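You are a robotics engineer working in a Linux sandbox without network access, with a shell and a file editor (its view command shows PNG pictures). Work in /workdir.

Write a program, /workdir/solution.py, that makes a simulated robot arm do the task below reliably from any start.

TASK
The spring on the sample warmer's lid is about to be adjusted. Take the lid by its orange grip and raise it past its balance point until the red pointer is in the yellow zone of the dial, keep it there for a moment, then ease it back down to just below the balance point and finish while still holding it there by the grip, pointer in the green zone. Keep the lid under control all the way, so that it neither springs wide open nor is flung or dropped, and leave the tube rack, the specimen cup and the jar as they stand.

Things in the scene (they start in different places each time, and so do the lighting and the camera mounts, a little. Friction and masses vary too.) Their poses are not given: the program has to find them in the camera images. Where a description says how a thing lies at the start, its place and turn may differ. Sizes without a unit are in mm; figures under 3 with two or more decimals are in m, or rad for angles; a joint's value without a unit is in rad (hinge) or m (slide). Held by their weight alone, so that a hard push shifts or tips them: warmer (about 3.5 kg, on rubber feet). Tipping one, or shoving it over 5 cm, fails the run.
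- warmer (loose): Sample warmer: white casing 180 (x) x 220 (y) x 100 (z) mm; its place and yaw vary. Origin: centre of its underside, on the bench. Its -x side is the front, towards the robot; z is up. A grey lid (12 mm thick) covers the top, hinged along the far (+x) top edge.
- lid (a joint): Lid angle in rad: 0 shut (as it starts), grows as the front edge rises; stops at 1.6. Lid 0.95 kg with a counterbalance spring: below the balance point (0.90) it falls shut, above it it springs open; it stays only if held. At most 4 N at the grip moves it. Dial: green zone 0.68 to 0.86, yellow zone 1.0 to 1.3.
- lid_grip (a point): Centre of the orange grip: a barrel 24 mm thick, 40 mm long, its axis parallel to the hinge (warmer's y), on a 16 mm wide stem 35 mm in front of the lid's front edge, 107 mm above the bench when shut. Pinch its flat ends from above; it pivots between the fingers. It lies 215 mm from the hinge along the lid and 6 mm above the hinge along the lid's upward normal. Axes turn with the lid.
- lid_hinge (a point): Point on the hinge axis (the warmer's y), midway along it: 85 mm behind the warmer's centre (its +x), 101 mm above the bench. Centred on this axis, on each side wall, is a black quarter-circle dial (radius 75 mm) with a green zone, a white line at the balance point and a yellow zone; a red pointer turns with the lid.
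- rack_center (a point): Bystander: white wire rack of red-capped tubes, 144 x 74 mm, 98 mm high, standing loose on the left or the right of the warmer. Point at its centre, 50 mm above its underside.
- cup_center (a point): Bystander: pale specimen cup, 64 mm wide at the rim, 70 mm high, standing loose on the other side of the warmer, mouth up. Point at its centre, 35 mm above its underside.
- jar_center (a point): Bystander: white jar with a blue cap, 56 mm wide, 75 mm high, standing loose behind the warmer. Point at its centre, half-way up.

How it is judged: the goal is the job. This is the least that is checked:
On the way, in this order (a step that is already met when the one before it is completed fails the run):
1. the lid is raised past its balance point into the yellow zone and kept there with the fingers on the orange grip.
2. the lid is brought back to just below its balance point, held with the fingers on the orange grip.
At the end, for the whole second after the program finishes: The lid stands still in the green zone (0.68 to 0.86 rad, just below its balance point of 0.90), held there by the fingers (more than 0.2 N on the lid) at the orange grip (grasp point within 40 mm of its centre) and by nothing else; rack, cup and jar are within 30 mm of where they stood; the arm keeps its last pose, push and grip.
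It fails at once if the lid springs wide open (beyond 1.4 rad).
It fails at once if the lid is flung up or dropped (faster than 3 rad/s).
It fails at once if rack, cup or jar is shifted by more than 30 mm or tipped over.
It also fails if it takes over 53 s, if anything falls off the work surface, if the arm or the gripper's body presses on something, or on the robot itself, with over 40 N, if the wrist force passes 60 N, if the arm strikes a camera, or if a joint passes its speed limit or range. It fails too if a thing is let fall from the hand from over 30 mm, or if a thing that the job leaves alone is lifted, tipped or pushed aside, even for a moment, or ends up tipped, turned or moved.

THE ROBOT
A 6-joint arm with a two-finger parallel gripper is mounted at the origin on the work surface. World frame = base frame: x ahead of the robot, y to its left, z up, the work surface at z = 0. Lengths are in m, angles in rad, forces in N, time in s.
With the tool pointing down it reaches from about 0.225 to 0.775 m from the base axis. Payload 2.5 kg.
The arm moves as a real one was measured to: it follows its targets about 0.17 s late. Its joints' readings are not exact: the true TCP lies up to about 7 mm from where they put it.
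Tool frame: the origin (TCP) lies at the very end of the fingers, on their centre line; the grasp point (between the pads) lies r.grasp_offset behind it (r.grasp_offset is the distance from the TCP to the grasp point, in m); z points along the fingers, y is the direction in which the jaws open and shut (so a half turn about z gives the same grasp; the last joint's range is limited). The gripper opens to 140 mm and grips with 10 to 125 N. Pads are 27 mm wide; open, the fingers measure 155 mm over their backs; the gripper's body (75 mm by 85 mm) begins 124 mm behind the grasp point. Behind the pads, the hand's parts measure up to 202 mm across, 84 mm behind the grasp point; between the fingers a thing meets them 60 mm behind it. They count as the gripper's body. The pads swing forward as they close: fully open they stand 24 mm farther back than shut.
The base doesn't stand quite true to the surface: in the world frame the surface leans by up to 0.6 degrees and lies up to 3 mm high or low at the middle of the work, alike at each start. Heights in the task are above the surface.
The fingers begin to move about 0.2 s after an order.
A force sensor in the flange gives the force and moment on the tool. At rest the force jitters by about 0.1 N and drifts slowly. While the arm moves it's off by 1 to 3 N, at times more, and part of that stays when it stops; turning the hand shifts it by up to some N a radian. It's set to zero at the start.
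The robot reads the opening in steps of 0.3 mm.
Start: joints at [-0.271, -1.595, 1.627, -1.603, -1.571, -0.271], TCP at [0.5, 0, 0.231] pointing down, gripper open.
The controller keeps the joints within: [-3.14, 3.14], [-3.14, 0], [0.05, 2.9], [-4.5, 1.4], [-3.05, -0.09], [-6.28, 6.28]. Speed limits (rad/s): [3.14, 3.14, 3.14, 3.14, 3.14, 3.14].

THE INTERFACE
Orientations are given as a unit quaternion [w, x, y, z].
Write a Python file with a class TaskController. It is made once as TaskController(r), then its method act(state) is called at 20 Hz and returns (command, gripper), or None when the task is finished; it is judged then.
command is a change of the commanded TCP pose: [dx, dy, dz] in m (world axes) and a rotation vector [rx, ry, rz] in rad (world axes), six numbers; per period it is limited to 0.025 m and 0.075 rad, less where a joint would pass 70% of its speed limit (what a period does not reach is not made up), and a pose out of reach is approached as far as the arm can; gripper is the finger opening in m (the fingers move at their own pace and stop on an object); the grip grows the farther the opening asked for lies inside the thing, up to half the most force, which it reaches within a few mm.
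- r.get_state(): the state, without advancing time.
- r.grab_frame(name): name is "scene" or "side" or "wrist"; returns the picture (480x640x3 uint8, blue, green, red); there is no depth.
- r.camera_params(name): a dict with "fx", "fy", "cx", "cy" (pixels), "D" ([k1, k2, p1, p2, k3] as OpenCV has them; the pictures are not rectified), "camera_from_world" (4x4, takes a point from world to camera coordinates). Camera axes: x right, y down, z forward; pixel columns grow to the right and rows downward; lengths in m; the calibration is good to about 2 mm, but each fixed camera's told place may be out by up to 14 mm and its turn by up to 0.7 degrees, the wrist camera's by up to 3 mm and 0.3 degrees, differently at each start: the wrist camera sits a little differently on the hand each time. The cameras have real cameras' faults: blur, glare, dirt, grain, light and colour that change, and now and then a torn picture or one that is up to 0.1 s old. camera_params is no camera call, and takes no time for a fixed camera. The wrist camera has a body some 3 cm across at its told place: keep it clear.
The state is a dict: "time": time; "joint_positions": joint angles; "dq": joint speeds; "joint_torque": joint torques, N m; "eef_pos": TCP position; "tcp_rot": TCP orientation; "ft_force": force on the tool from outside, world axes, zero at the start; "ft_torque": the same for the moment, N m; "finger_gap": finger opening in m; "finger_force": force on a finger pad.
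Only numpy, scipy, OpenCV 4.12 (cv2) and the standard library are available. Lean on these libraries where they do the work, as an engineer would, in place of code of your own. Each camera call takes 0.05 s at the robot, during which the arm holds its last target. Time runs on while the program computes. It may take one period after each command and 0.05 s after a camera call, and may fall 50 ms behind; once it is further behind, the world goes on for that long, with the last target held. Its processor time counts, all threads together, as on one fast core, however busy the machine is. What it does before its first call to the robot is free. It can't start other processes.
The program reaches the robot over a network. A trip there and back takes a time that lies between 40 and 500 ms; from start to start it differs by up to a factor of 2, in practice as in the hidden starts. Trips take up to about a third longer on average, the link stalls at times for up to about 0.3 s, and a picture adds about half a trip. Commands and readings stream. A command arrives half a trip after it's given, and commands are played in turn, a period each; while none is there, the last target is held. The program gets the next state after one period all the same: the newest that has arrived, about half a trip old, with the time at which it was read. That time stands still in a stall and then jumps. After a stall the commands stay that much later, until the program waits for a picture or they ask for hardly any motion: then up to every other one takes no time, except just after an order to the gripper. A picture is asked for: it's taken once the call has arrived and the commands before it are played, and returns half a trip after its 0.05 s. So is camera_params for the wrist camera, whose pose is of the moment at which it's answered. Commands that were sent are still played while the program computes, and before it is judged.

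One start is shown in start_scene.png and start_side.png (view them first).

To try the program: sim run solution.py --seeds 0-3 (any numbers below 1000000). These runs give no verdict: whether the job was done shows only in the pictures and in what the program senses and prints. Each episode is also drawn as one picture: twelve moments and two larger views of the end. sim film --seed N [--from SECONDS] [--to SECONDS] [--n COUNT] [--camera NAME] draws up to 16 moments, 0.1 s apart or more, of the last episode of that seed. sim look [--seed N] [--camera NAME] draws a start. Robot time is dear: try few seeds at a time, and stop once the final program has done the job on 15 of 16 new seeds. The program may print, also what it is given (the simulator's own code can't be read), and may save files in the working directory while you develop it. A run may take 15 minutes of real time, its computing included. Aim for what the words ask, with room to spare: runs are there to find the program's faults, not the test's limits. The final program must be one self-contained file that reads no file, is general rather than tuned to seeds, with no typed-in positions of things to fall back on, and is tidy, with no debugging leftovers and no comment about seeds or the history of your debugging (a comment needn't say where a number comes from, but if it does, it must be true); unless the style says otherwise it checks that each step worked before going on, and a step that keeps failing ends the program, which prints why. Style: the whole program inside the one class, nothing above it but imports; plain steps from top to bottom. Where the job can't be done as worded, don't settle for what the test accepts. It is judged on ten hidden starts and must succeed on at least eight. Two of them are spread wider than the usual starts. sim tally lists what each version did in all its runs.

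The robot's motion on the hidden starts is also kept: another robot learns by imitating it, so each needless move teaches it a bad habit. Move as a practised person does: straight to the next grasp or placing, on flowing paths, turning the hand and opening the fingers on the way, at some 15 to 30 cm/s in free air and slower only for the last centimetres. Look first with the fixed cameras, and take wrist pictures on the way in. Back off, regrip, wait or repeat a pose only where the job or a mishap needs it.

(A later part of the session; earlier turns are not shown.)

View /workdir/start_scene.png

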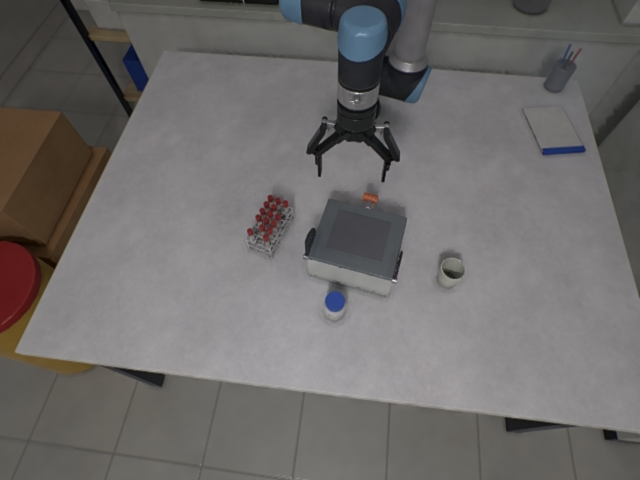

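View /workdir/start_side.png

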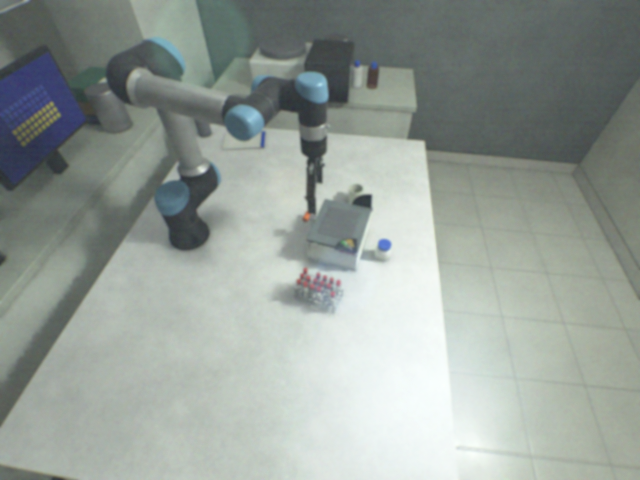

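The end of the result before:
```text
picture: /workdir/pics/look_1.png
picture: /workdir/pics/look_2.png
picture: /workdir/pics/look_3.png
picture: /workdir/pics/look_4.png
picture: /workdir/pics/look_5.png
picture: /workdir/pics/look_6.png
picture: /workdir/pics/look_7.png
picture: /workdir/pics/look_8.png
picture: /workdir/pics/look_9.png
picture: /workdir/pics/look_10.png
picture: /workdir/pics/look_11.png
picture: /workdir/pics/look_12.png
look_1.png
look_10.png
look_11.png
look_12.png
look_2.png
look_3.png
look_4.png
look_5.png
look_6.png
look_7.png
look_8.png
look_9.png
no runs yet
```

```bash
cd /workdir; python3 -c "
import cv2,numpy as np
I=[cv2.imread(f'pics/look_{i}.png') for i in range(1,13)]
print(I[0].shape)
cv2.imwrite('m.png',np.vstack([np.hstack(I[i*3:i*3+3]) for i in range(4)]))"
```

View /workdir/m.png

```text
(480, 640, 3)
```

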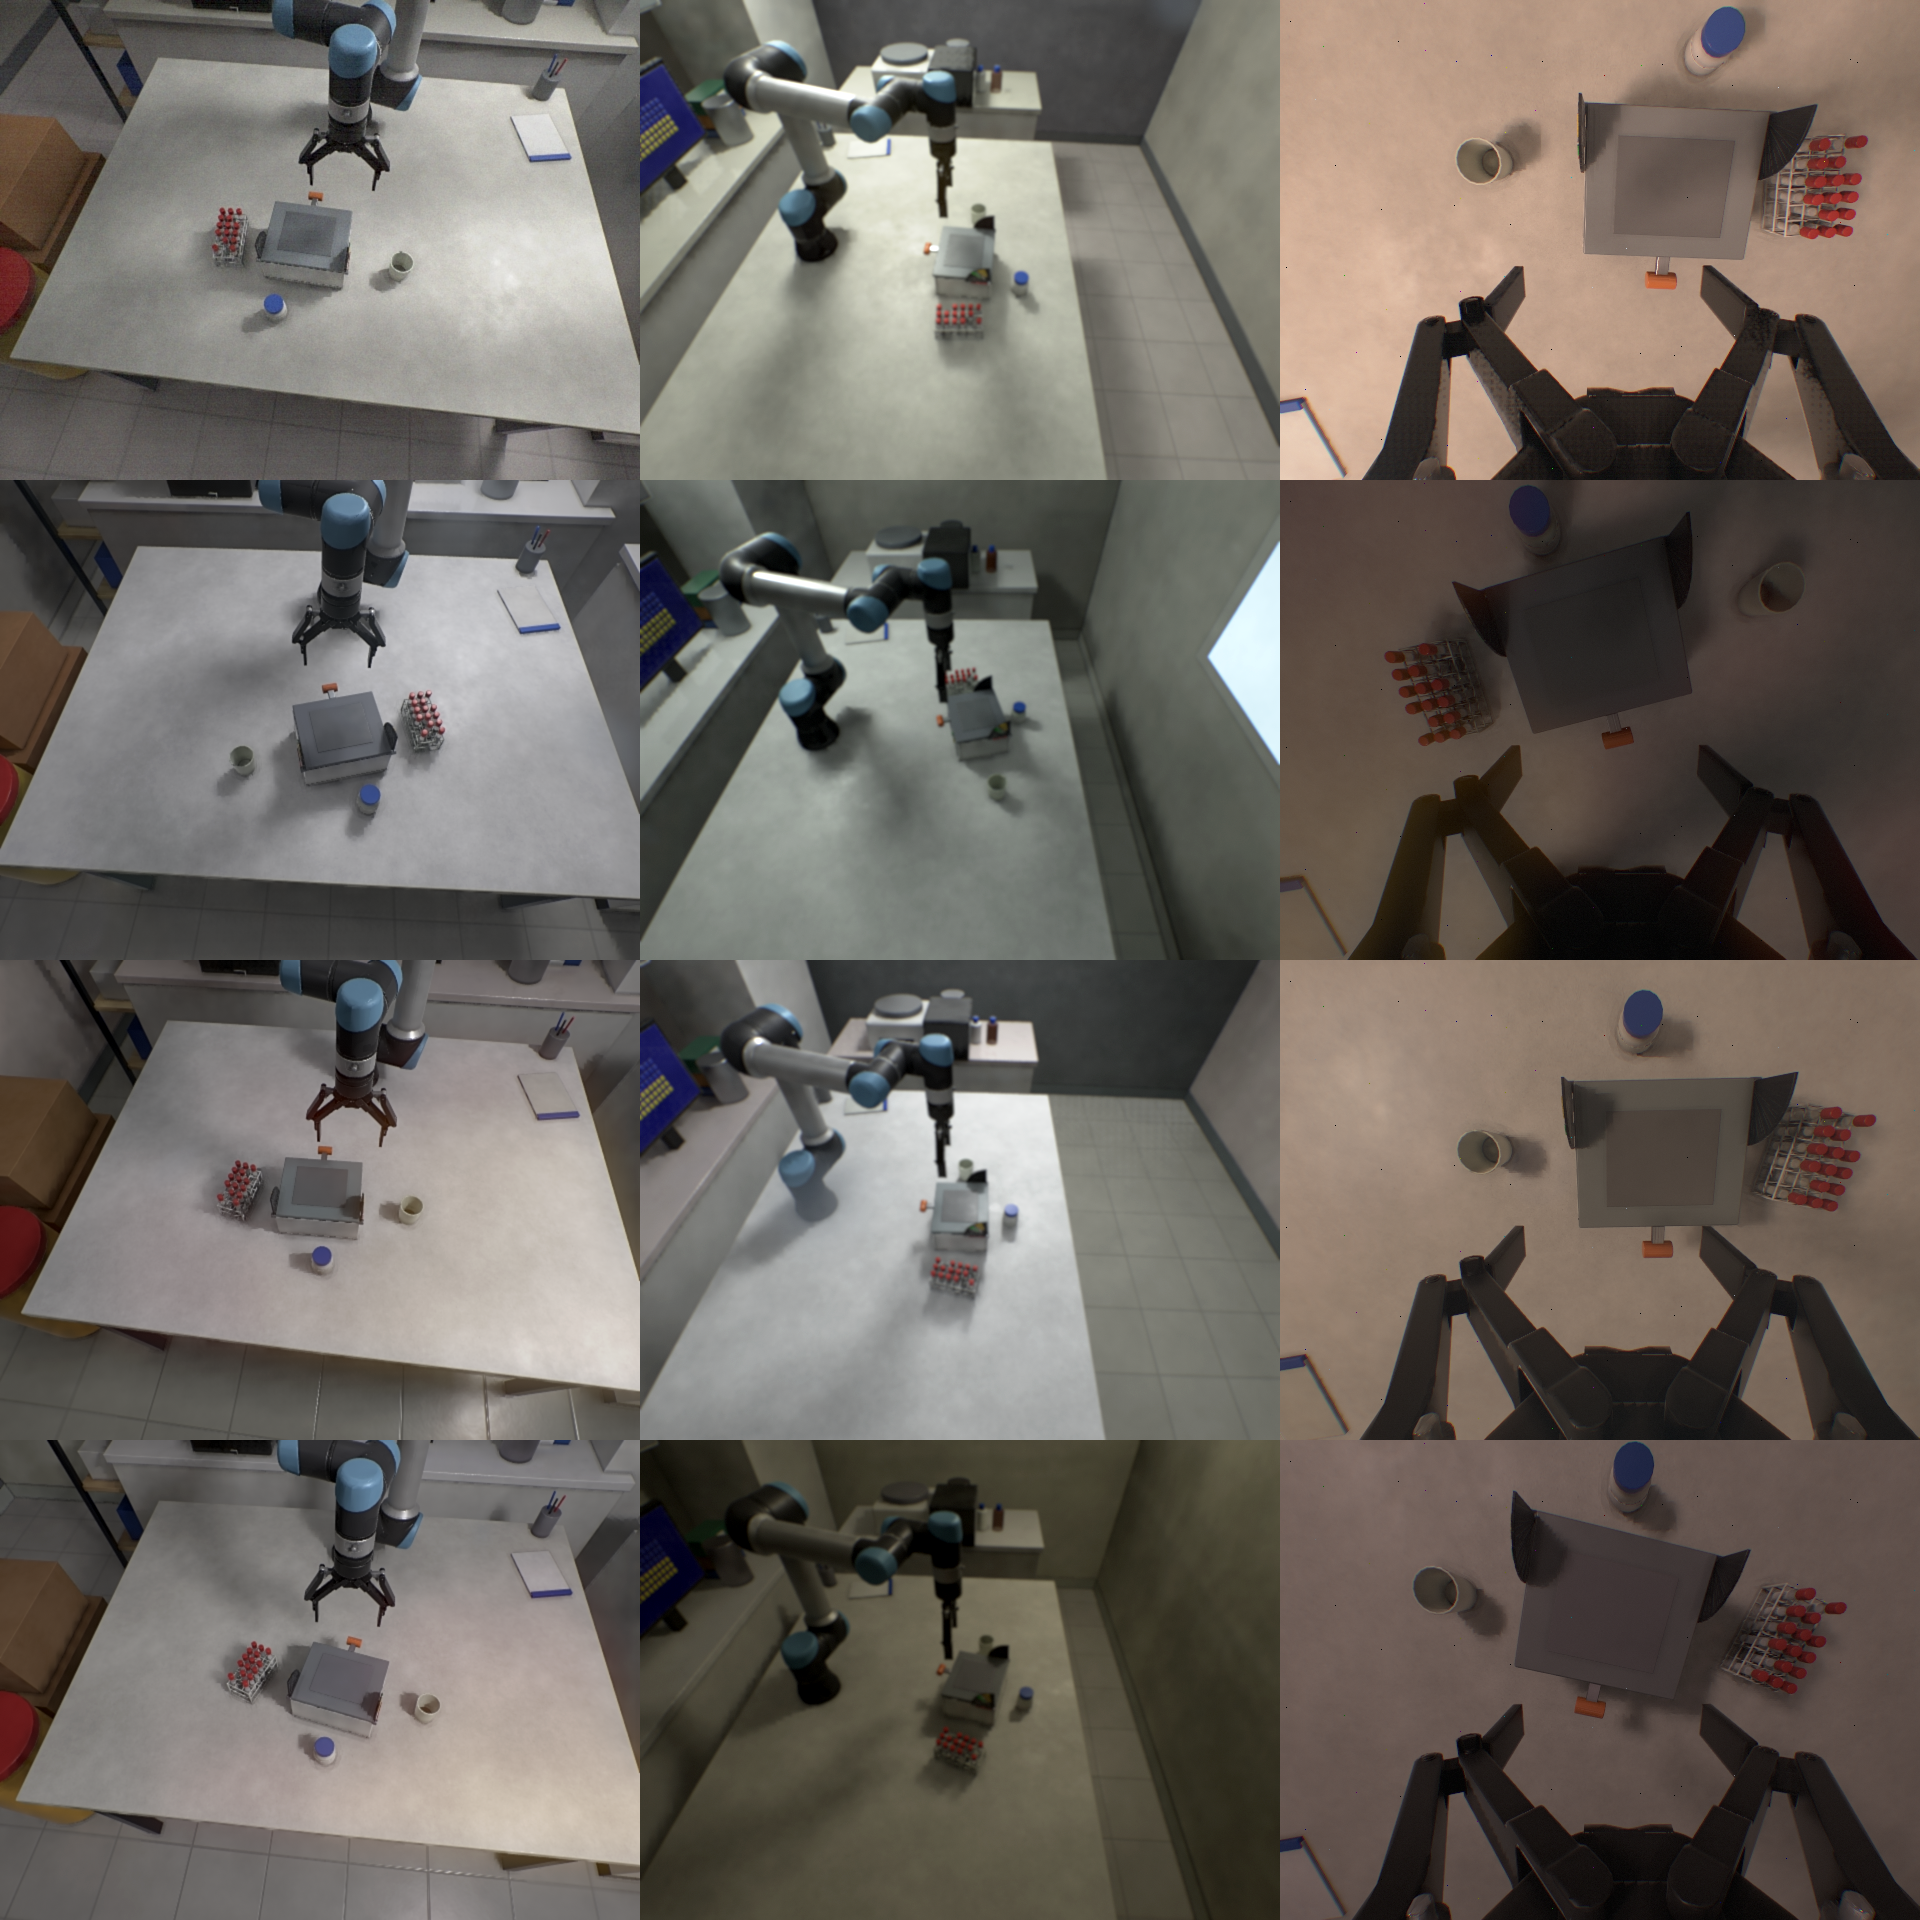

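```bash
cd /workdir; mkdir -p data; cat > probe.py <<'E'
import numpy as np, pickle, time
class TaskController:
    def __init__(s,r):
        s.r=r
    def act(s,st):
        r=s.r; d={'st':st}
        print(st, r.grasp_offset)
        for c in ('scene','side','wrist'):
            d[c]=(r.grab_frame(c),r.camera_params(c)); print(c,r.get_state()['time'],d[c][1])
        pickle.dump(d,open('data/p_%d.pkl'%time.time_ns(),'wb'))
        return None
E
sim run probe.py --seeds 0-3; ls data
```

```text
seed 0: ran (2.04 s)
  peaks (forces smoothed over 0.04 s; joint_speed as a share of its limit): {'wrist_N': 0.02, 'joint_speed': 0.0}
  printed:
    {'time': 0.0, 'joint_positions': array([-0.271296, -1.5945  ,  1.6272  , -1.6035  , -1.5708  , -0.271308]), 'dq': array([ 0.00196378, -0.00084568, -0.00316004, -0.00189719, -0.00238317,
           -0.0002576 ]), 'joint_torque': array([-1.91529720e-01, -2.24211660e+01, -2.37096279e+01, -2.67767947e+00,
           -1.23297603e-02,  1.27860599e-02]), 'eef_pos': array([5.00008455e-01, 6.58224662e-06, 2.31198861e-01]), 'tcp_rot': array([2.26160861e-06, 1.00000000e+00, 5.99999663e-06, 1.27724092e-06]), 'ft_force': array([0., 0., 0.]), 'ft_torque': array([-7.78044315e-05, -1.09473321e-03,  6.62215502e-04]), 'finger_force': 0.0, 'finger_gap': 0.13992} 0.0188
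    scene 0.1583 {'fx': 391.97, 'fy': 391.51, 'cx': 324.31, 'cy': 243.04, 'D': array([-5.293e-02,  5.821e-02,  7.000e-05,  2.400e-04, -1.911e-02]), 'camera_from_world': array([[-0.1068009 ,  0.99411646,  0.01805639,  0.08640481],
           [ 0.86559229,  0.1018981 , -0.49027213, -0.44019352],
           [-0.48922751, -0.03673204, -0.87138235,  1.40727043],
           [ 0.        ,  0.        ,  0.        ,  1.        ]])}
    side 0.3833 {'fx': 334.0, 'fy': 334.0, 'cx': 330.64285714285717, 'cy': 248.07142857142858, 'D': array([-0.0295,  0.    ,  0.    ,  0.    ,  0.    ]), 'camera_from_world': array([[ 9.97911414e-01,  6.44697359e-02, -4.05757152e-03,
            -5.71808782e-01],
           [ 4.55334653e-02, -7.46575714e-01, -6.63740466e-01,
            -1.20108591e-03],
           [-4.58204570e-02,  6.62169432e-01, -7.47951957e-01,
             1.25323160e+00],
           [ 0.00000000e+00,  0.00000000e+00,  0.00000000e+00,
             1.00000000e+00]])}
    wrist 0.6917 {'fx': 268.5133333333333, 'fy': 268.5133333333333, 'cx': 319.5, 'cy': 239.5, 'D': array([0., 0., 0., 0., 0.]), 'camera_from_world': array([[-7.37054197e-04, -9.99999581e-01,  5.43217283e-04,
             1.06256803e-02],
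           [-9.68744352e-01,  8.48767812e-04,  2.48059791e-01,
             4.52924459e-01],
           [-2.48060148e-01, -3.43405164e-04, -9.68744572e-01,
             5.85840186e-01],
           [ 0.00000000e+00,  0.00000000e+00,  0.00000000e+00,
             1.00000000e+00]])}
seed 1: ran (1.94 s)
  peaks (forces smoothed over 0.04 s; joint_speed as a share of its limit): {'wrist_N': 0.02, 'joint_speed': 0.0}
  printed:
    {'time': 0.0, 'joint_positions': array([-0.271296, -1.5945  ,  1.6272  , -1.6035  , -1.5708  , -0.271296]), 'dq': array([-0.00026503,  0.00072548, -0.00268467, -0.00068992,  0.00381893,
            0.00255465]), 'joint_torque': array([-1.84605079e-01, -2.24630393e+01, -2.36938235e+01, -2.67293728e+00,
            2.29566702e-02,  2.97495370e-02]), 'eef_pos': array([5.00008455e-01, 6.58224662e-06, 2.31198861e-01]), 'tcp_rot': array([ 2.26160095e-06,  1.00000000e+00, -3.37364510e-12,  1.27725449e-06]), 'ft_force': array([0., 0., 0.]), 'ft_torque': array([0.01268858, 0.00845857, 0.0047812 ]), 'finger_force': 0.0, 'finger_gap': 0.13992} 0.0188
    scene 0.1417 {'fx': 391.97, 'fy': 391.51, 'cx': 324.31, 'cy': 243.04, 'D': array([-5.293e-02,  5.821e-02,  7.000e-05,  2.400e-04, -1.911e-02]), 'camera_from_world': array([[-0.05101547,  0.99856773,  0.01612185,  0.04793079],
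           [ 0.86514427,  0.05225206, -0.49879367, -0.4578724 ],
           [-0.49892166, -0.01149847, -0.86657081,  1.37537933],
           [ 0.        ,  0.        ,  0.        ,  1.        ]])}
    side 0.3083 {'fx': 334.0, 'fy': 334.0, 'cx': 330.64285714285717, 'cy': 248.07142857142858, 'D': array([-0.0295,  0.    ,  0.    ,  0.    ,  0.    ]), 'camera_from_world': array([[ 0.99905379,  0.03483185, -0.02604368, -0.57543854],
           [ 0.0094536 , -0.75842132, -0.65169604,  0.02104606],
           [-0.04245186,  0.65083319, -0.75803298,  1.25453613],
           [ 0.        ,  0.        ,  0.        ,  1.        ]])}
    wrist 0.5917 {'fx': 268.5133333333333, 'fy': 268.5133333333333, 'cx': 319.5, 'cy': 239.5, 'D': array([0., 0., 0., 0., 0.]), 'camera_from_world': array([[-7.37509753e-04, -9.99999580e-01,  5.43260369e-04,
             1.06254484e-02],
           [-9.68744358e-01,  8.49219808e-04,  2.48059765e-01,
             4.52923696e-01],
           [-2.48060122e-01, -3.43333922e-04, -9.68744578e-01,
             5.85843241e-01],
           [ 0.00000000e+00,  0.00000000e+00,  0.00000000e+00,
             1.00000000e+00]])}
seed 2: ran (2.02 s)
  peaks (forces smoothed over 0.04 s; joint_speed as a share of its limit): {'wrist_N': 0.02, 'joint_speed': 0.0}
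  printed:
    {'time': 0.0, 'joint_positions': array([-0.271296, -1.5945  ,  1.6272  , -1.6035  , -1.5708  , -0.271296]), 'dq': array([-0.00066696, -0.00128684,  0.0021172 ,  0.0006071 ,  0.00225722,
           -0.00262753]), 'joint_torque': array([-1.91415006e-01, -2.24911870e+01, -2.37108759e+01, -2.67831605e+00,
           -9.43227095e-03, -2.29888345e-02]), 'eef_pos': array([5.00008455e-01, 6.58224662e-06, 2.31198861e-01]), 'tcp_rot': array([ 2.26160095e-06,  1.00000000e+00, -3.37364510e-12,  1.27725449e-06]), 'ft_force': array([0., 0., 0.]), 'ft_torque': array([-0.00019478,  0.00184337,  0.00139008]), 'finger_force': 0.0, 'finger_gap': 0.13992} 0.0188
    scene 0.15 {'fx': 391.97, 'fy': 391.51, 'cx': 324.31, 'cy': 243.04, 'D': array([-5.293e-02,  5.821e-02,  7.000e-05,  2.400e-04, -1.911e-02]), 'camera_from_world': array([[-0.11956362,  0.99281955,  0.00372692,  0.10405845],
           [ 0.8627193 ,  0.10575216, -0.49450166, -0.4595314 ],
           [-0.49134505, -0.05590912, -0.86916869,  1.39716064],
           [ 0.        ,  0.        ,  0.        ,  1.        ]])}
    side 0.3417 {'fx': 334.0, 'fy': 334.0, 'cx': 330.64285714285717, 'cy': 248.07142857142858, 'D': array([-0.0295,  0.    ,  0.    ,  0.    ,  0.    ]), 'camera_from_world': array([[ 0.99870234,  0.04975574,  0.01086323, -0.59789978],
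           [ 0.04533584, -0.77140476, -0.63472778, -0.00620582],
           [-0.02320141,  0.63439661, -0.77265946,  1.25590756],
           [ 0.        ,  0.        ,  0.        ,  1.        ]])}
    wrist 0.6667 {'fx': 268.5133333333333, 'fy': 268.5133333333333, 'cx': 319.5, 'cy': 239.5, 'D': array([0., 0., 0., 0., 0.]), 'camera_from_world': array([[-7.37194095e-04, -9.99999581e-01,  5.43153947e-04,
             1.06284778e-02],
           [-9.68744308e-01,  8.48887686e-04,  2.48059961e-01,
             4.52919979e-01],
           [-2.48060319e-01, -3.43308956e-04, -9.68744528e-01,
             5.85844247e-01],
           [ 0.00000000e+00,  0.00000000e+00,  0.00000000e+00,
             1.00000000e+00]])}
seed 3: ran (1.89 s)
  peaks (forces smoothed over 0.04 s; joint_speed as a share of its limit): {'wrist_N': 0.02, 'joint_speed': 0.0}
  printed:
    {'time': 0.0, 'joint_positions': array([-0.271296, -1.5945  ,  1.6272  , -1.6035  , -1.5708  , -0.271296]), 'dq': array([-0.00119775,  0.00176768,  0.00042033,  0.00124868, -0.00033244,
           -0.00187065]), 'joint_torque': array([-2.18141303e-01, -2.25384779e+01, -2.37180698e+01, -2.64249112e+00,
            5.63625324e-03, -4.56617408e-03]), 'eef_pos': array([5.00008455e-01, 6.58224662e-06, 2.31198861e-01]), 'tcp_rot': array([ 2.26160095e-06,  1.00000000e+00, -3.37364510e-12,  1.27725449e-06]), 'ft_force': array([0., 0., 0.]), 'ft_torque': array([-0.00998901,  0.00156455,  0.00761488]), 'finger_force': 0.0, 'finger_gap': 0.13992} 0.0188
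    scene 0.125 {'fx': 391.97, 'fy': 391.51, 'cx': 324.31, 'cy': 243.04, 'D': array([-5.293e-02,  5.821e-02,  7.000e-05,  2.400e-04, -1.911e-02]), 'camera_from_world': array([[-1.01473041e-01,  9.94838289e-01,  1.21510372e-06,
             1.01633194e-01],
           [ 8.66152388e-01,  8.83477397e-02, -4.91909257e-01,
            -4.64962873e-01],
           [-4.89370272e-01, -4.99144756e-02, -8.70646474e-01,
             1.39806102e+00],
           [ 0.00000000e+00,  0.00000000e+00,  0.00000000e+00,
             1.00000000e+00]])}
    side 0.3 {'fx': 334.0, 'fy': 334.0, 'cx': 330.64285714285717, 'cy': 248.07142857142858, 'D': array([-0.0295,  0.    ,  0.    ,  0.    ,  0.    ]), 'camera_from_world': array([[ 0.99856589,  0.05337618,  0.00414024, -0.56980455],
           [ 0.04343055, -0.76242334, -0.64561942, -0.00140516],
           [-0.03130408,  0.64487335, -0.7636481 ,  1.22773537],
           [ 0.        ,  0.        ,  0.        ,  1.        ]])}
    wrist 0.55 {'fx': 268.5133333333333, 'fy': 268.5133333333333, 'cx': 319.5, 'cy': 239.5, 'D': array([0., 0., 0., 0., 0.]), 'camera_from_world': array([[-7.37280126e-04, -9.99999581e-01,  5.43290437e-04,
             1.06266933e-02],
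           [-9.68744350e-01,  8.49004829e-04,  2.48059798e-01,
             4.52922690e-01],
           [-2.48060155e-01, -3.43419983e-04, -9.68744570e-01,
             5.85841996e-01],
           [ 0.00000000e+00,  0.00000000e+00,  0.00000000e+00,
             1.00000000e+00]])}
4 run
p_1799187782706844301.pkl
p_1799187782722533190.pkl
p_1799187782766733867.pkl
p_1799187782792721536.pkl
```

```bash
cd /workdir; mkdir -p looks; time (for s in $(seq 4 35); do for c in scene wrist; do f=$(sim look --seed $s --camera $c | awk '{print $2}'); cp $f looks/${c}_$s.png; done; done)
python3 -c "
import cv2,numpy as np,pickle,glob
I=[cv2.resize(cv2.imread(f'looks/wrist_{i}.png'),(400,300),interpolation=cv2.INTER_AREA) for i in range(4,34)]
cv2.imwrite('m.png',np.vstack([np.hstack(I[i*5:i*5+5]) for i in range(6)]))
J=[]
for f in sorted(glob.glob('data/p_*')):
    d=pickle.load(open(f,'rb')); J.append(cv2.resize(d['wrist'][0][20:320,160:560],None,fx=2.4,fy=2.4,interpolation=cv2.INTER_CUBIC))
    for c in ('scene','side','wrist'): print(c,np.linalg.inv(d[c][1]['camera_from_world'])[:3,3])
cv2.imwrite('m2.png',np.vstack([np.hstack(J[:2]),np.hstack(J[2:])]))
"
```

View /workdir/m.png

View /workdir/m2.png

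```text
scene [1.09721123 0.00975331 0.98849723]
side [ 0.60748155 -0.76239115  0.93900971]
wrist [0.58409819 0.01044335 0.45517357]
scene [1.09537617 0.0233992  0.98674143]
side [ 0.62654408 -0.77178175  0.97294497]
wrist [0.5840962  0.01044512 0.45517632]
scene [1.07873164 0.01065035 1.00889584]
side [ 0.62809284 -0.79388399  0.93423966]
wrist [0.58409945 0.01044243 0.45517138]
scene [ 1.08477743 -0.00812261  0.96270699]
side [ 0.62795249 -0.78048839  0.94970886]
wrist [0.58409946 0.01044195 0.45517455]

real	2m10.269s
user	0m1.779s
sys	0m0.582s
```

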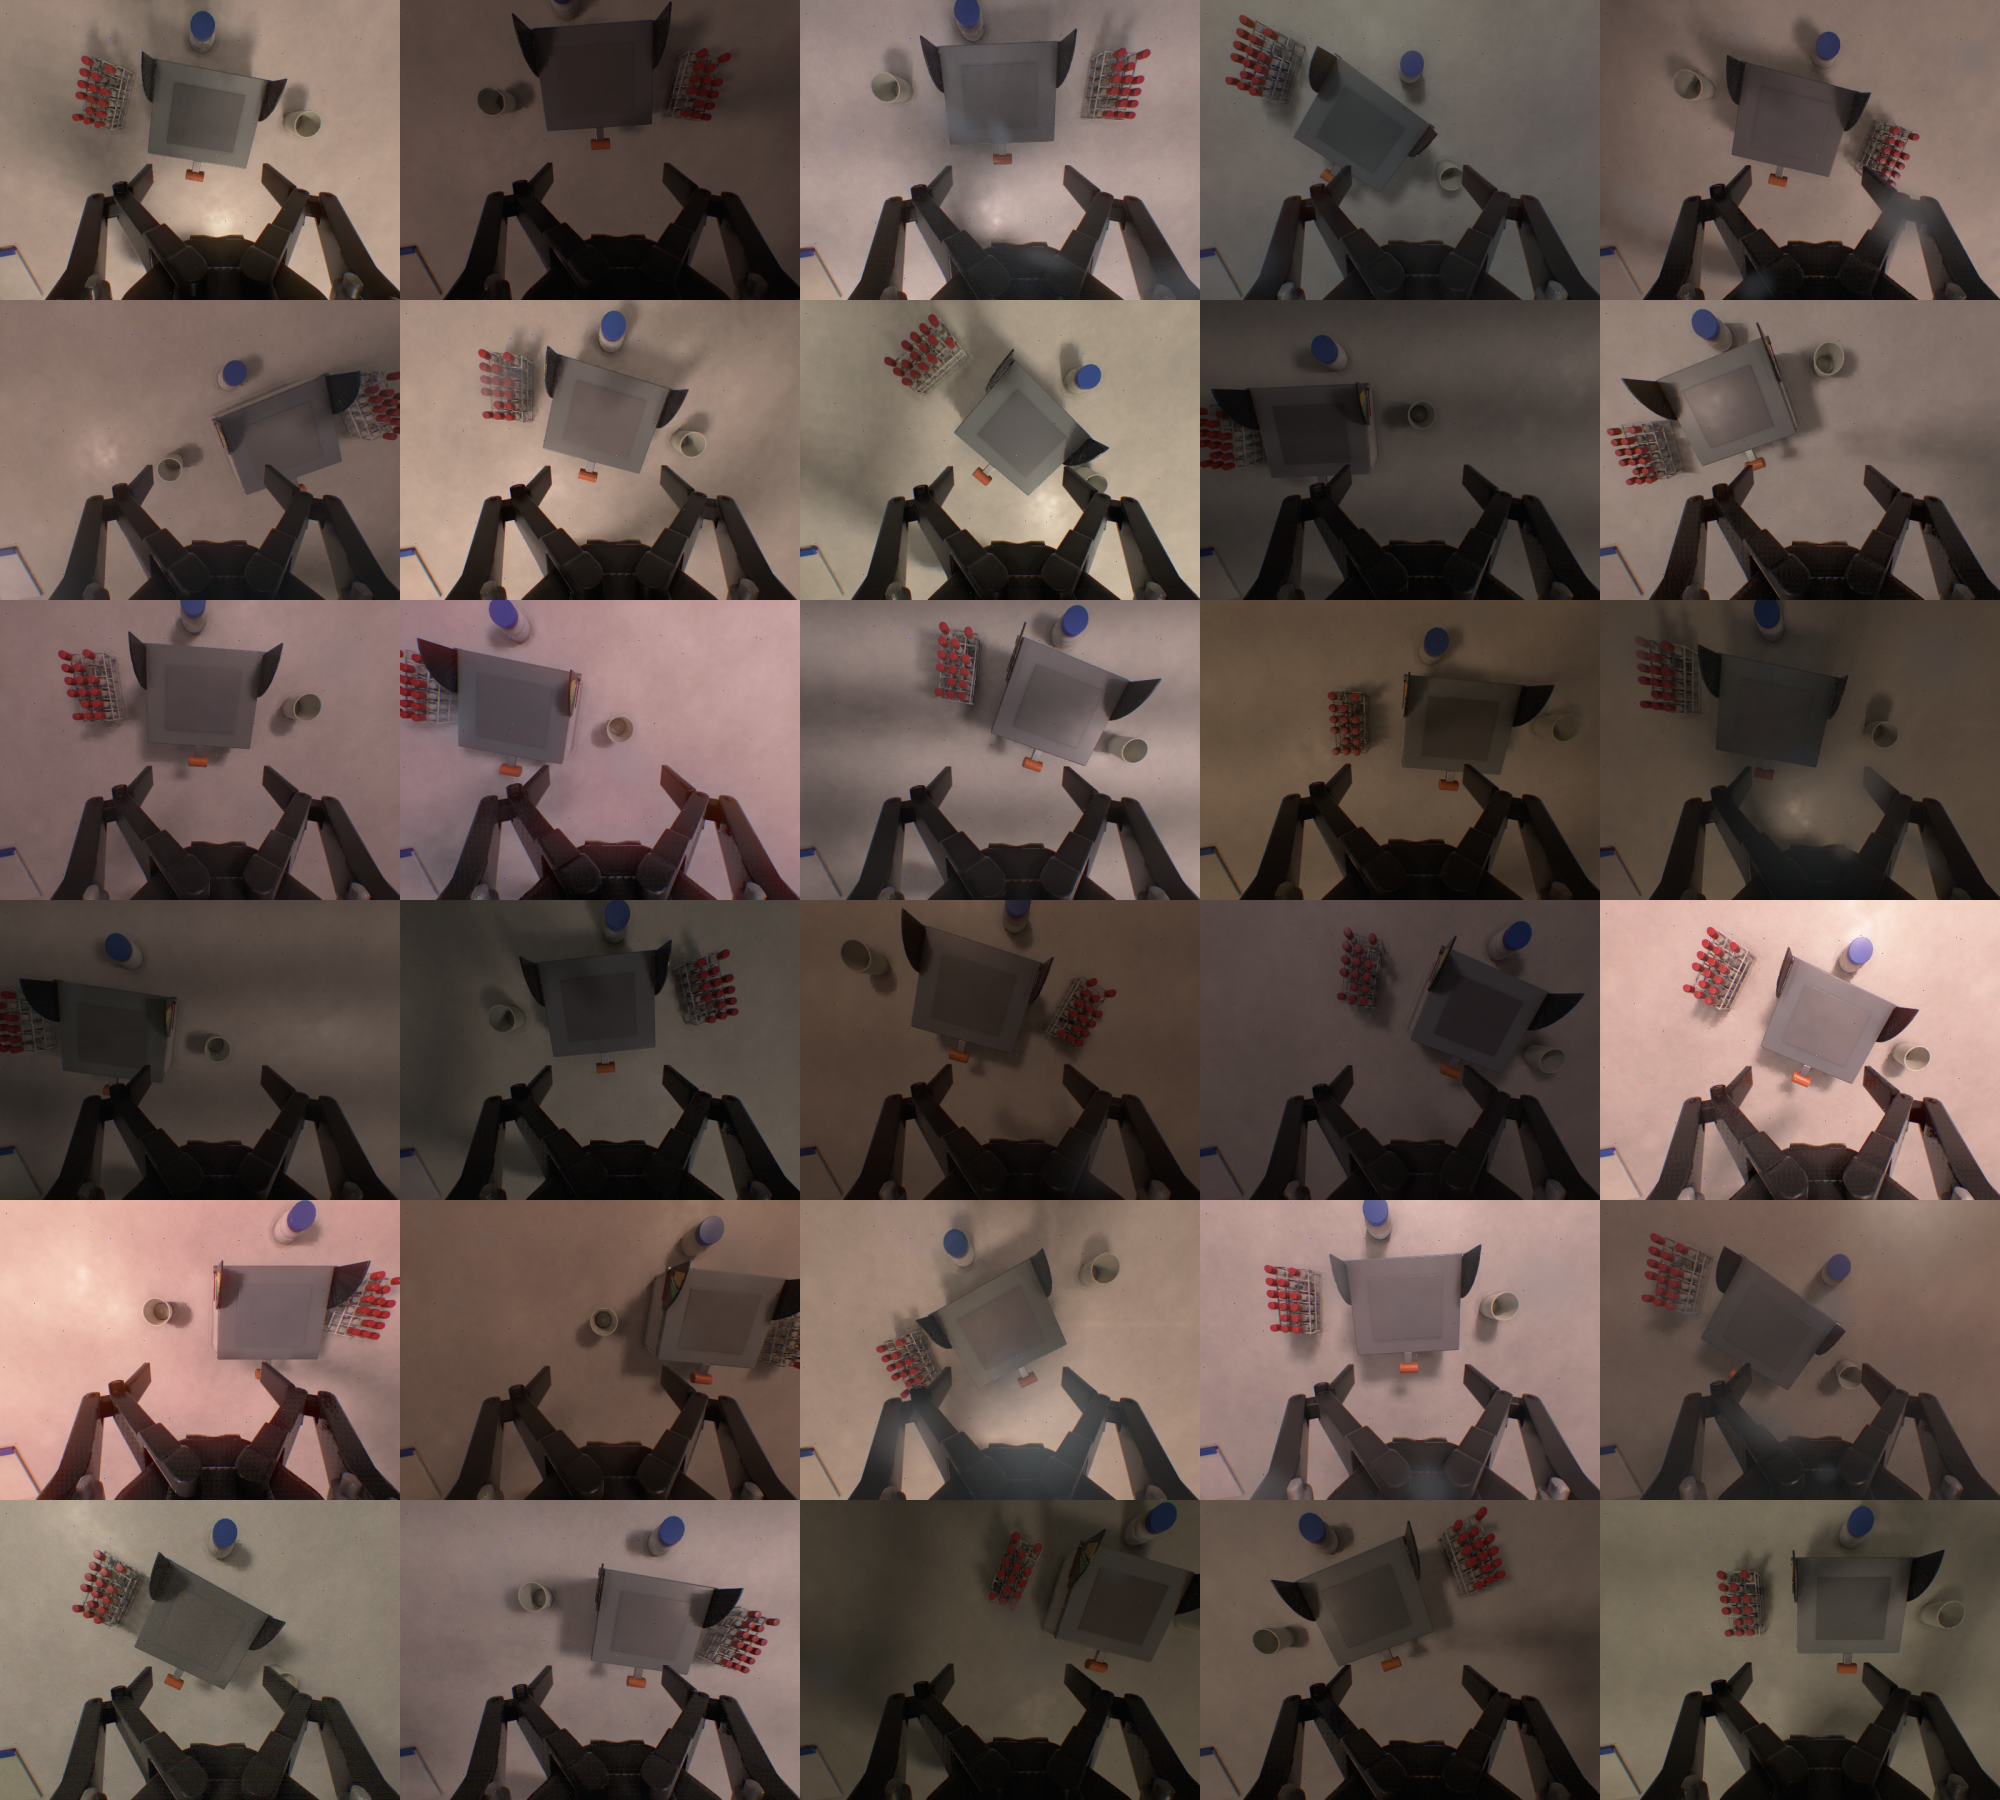

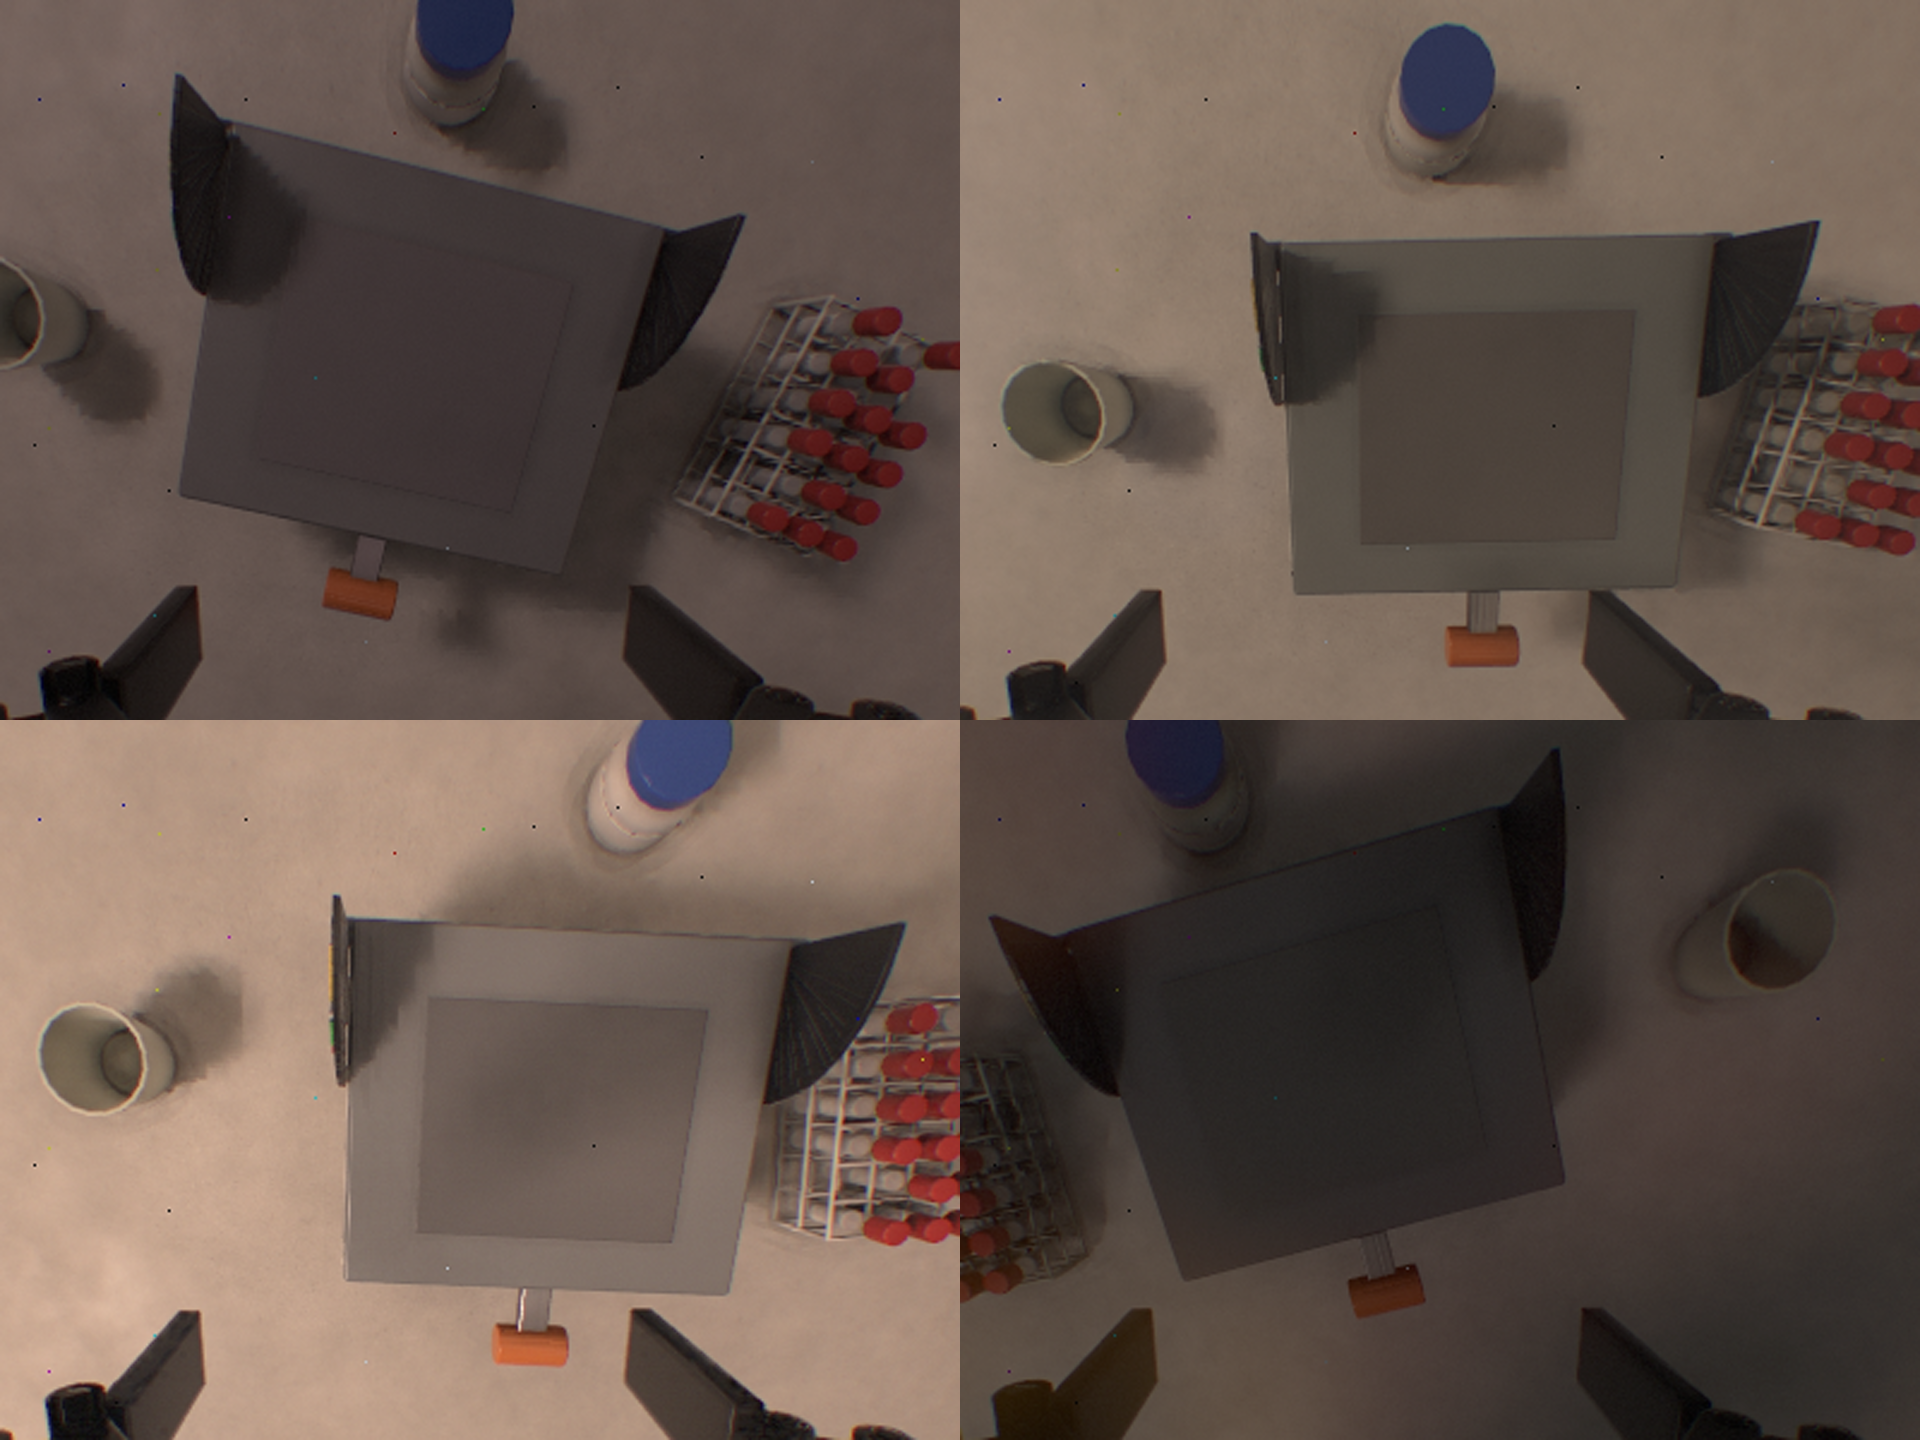

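```bash
cd /workdir; python3 -c "
import cv2,numpy as np,pickle,glob
I=[cv2.imread(f'looks/scene_{i}.png')[80:360,140:540] for i in range(4,34)]
cv2.imwrite('m.png',np.vstack([np.hstack(I[i*5:i*5+5]) for i in range(6)]))
J=[];K=[]
for f in sorted(glob.glob('data/p_*')):
    d=pickle.load(open(f,'rb')); J.append(cv2.resize(d['scene'][0][170:320,250:410],None,fx=3,fy=3,interpolation=cv2.INTER_CUBIC));K.append(cv2.resize(d['side'][0][190:302,270:390],None,fx=4,fy=4,interpolation=cv2.INTER_CUBIC))
cv2.imwrite('m2.png',np.vstack([np.hstack(J),np.hstack(K)]))
"
```

View /workdir/m.png

View /workdir/m2.png

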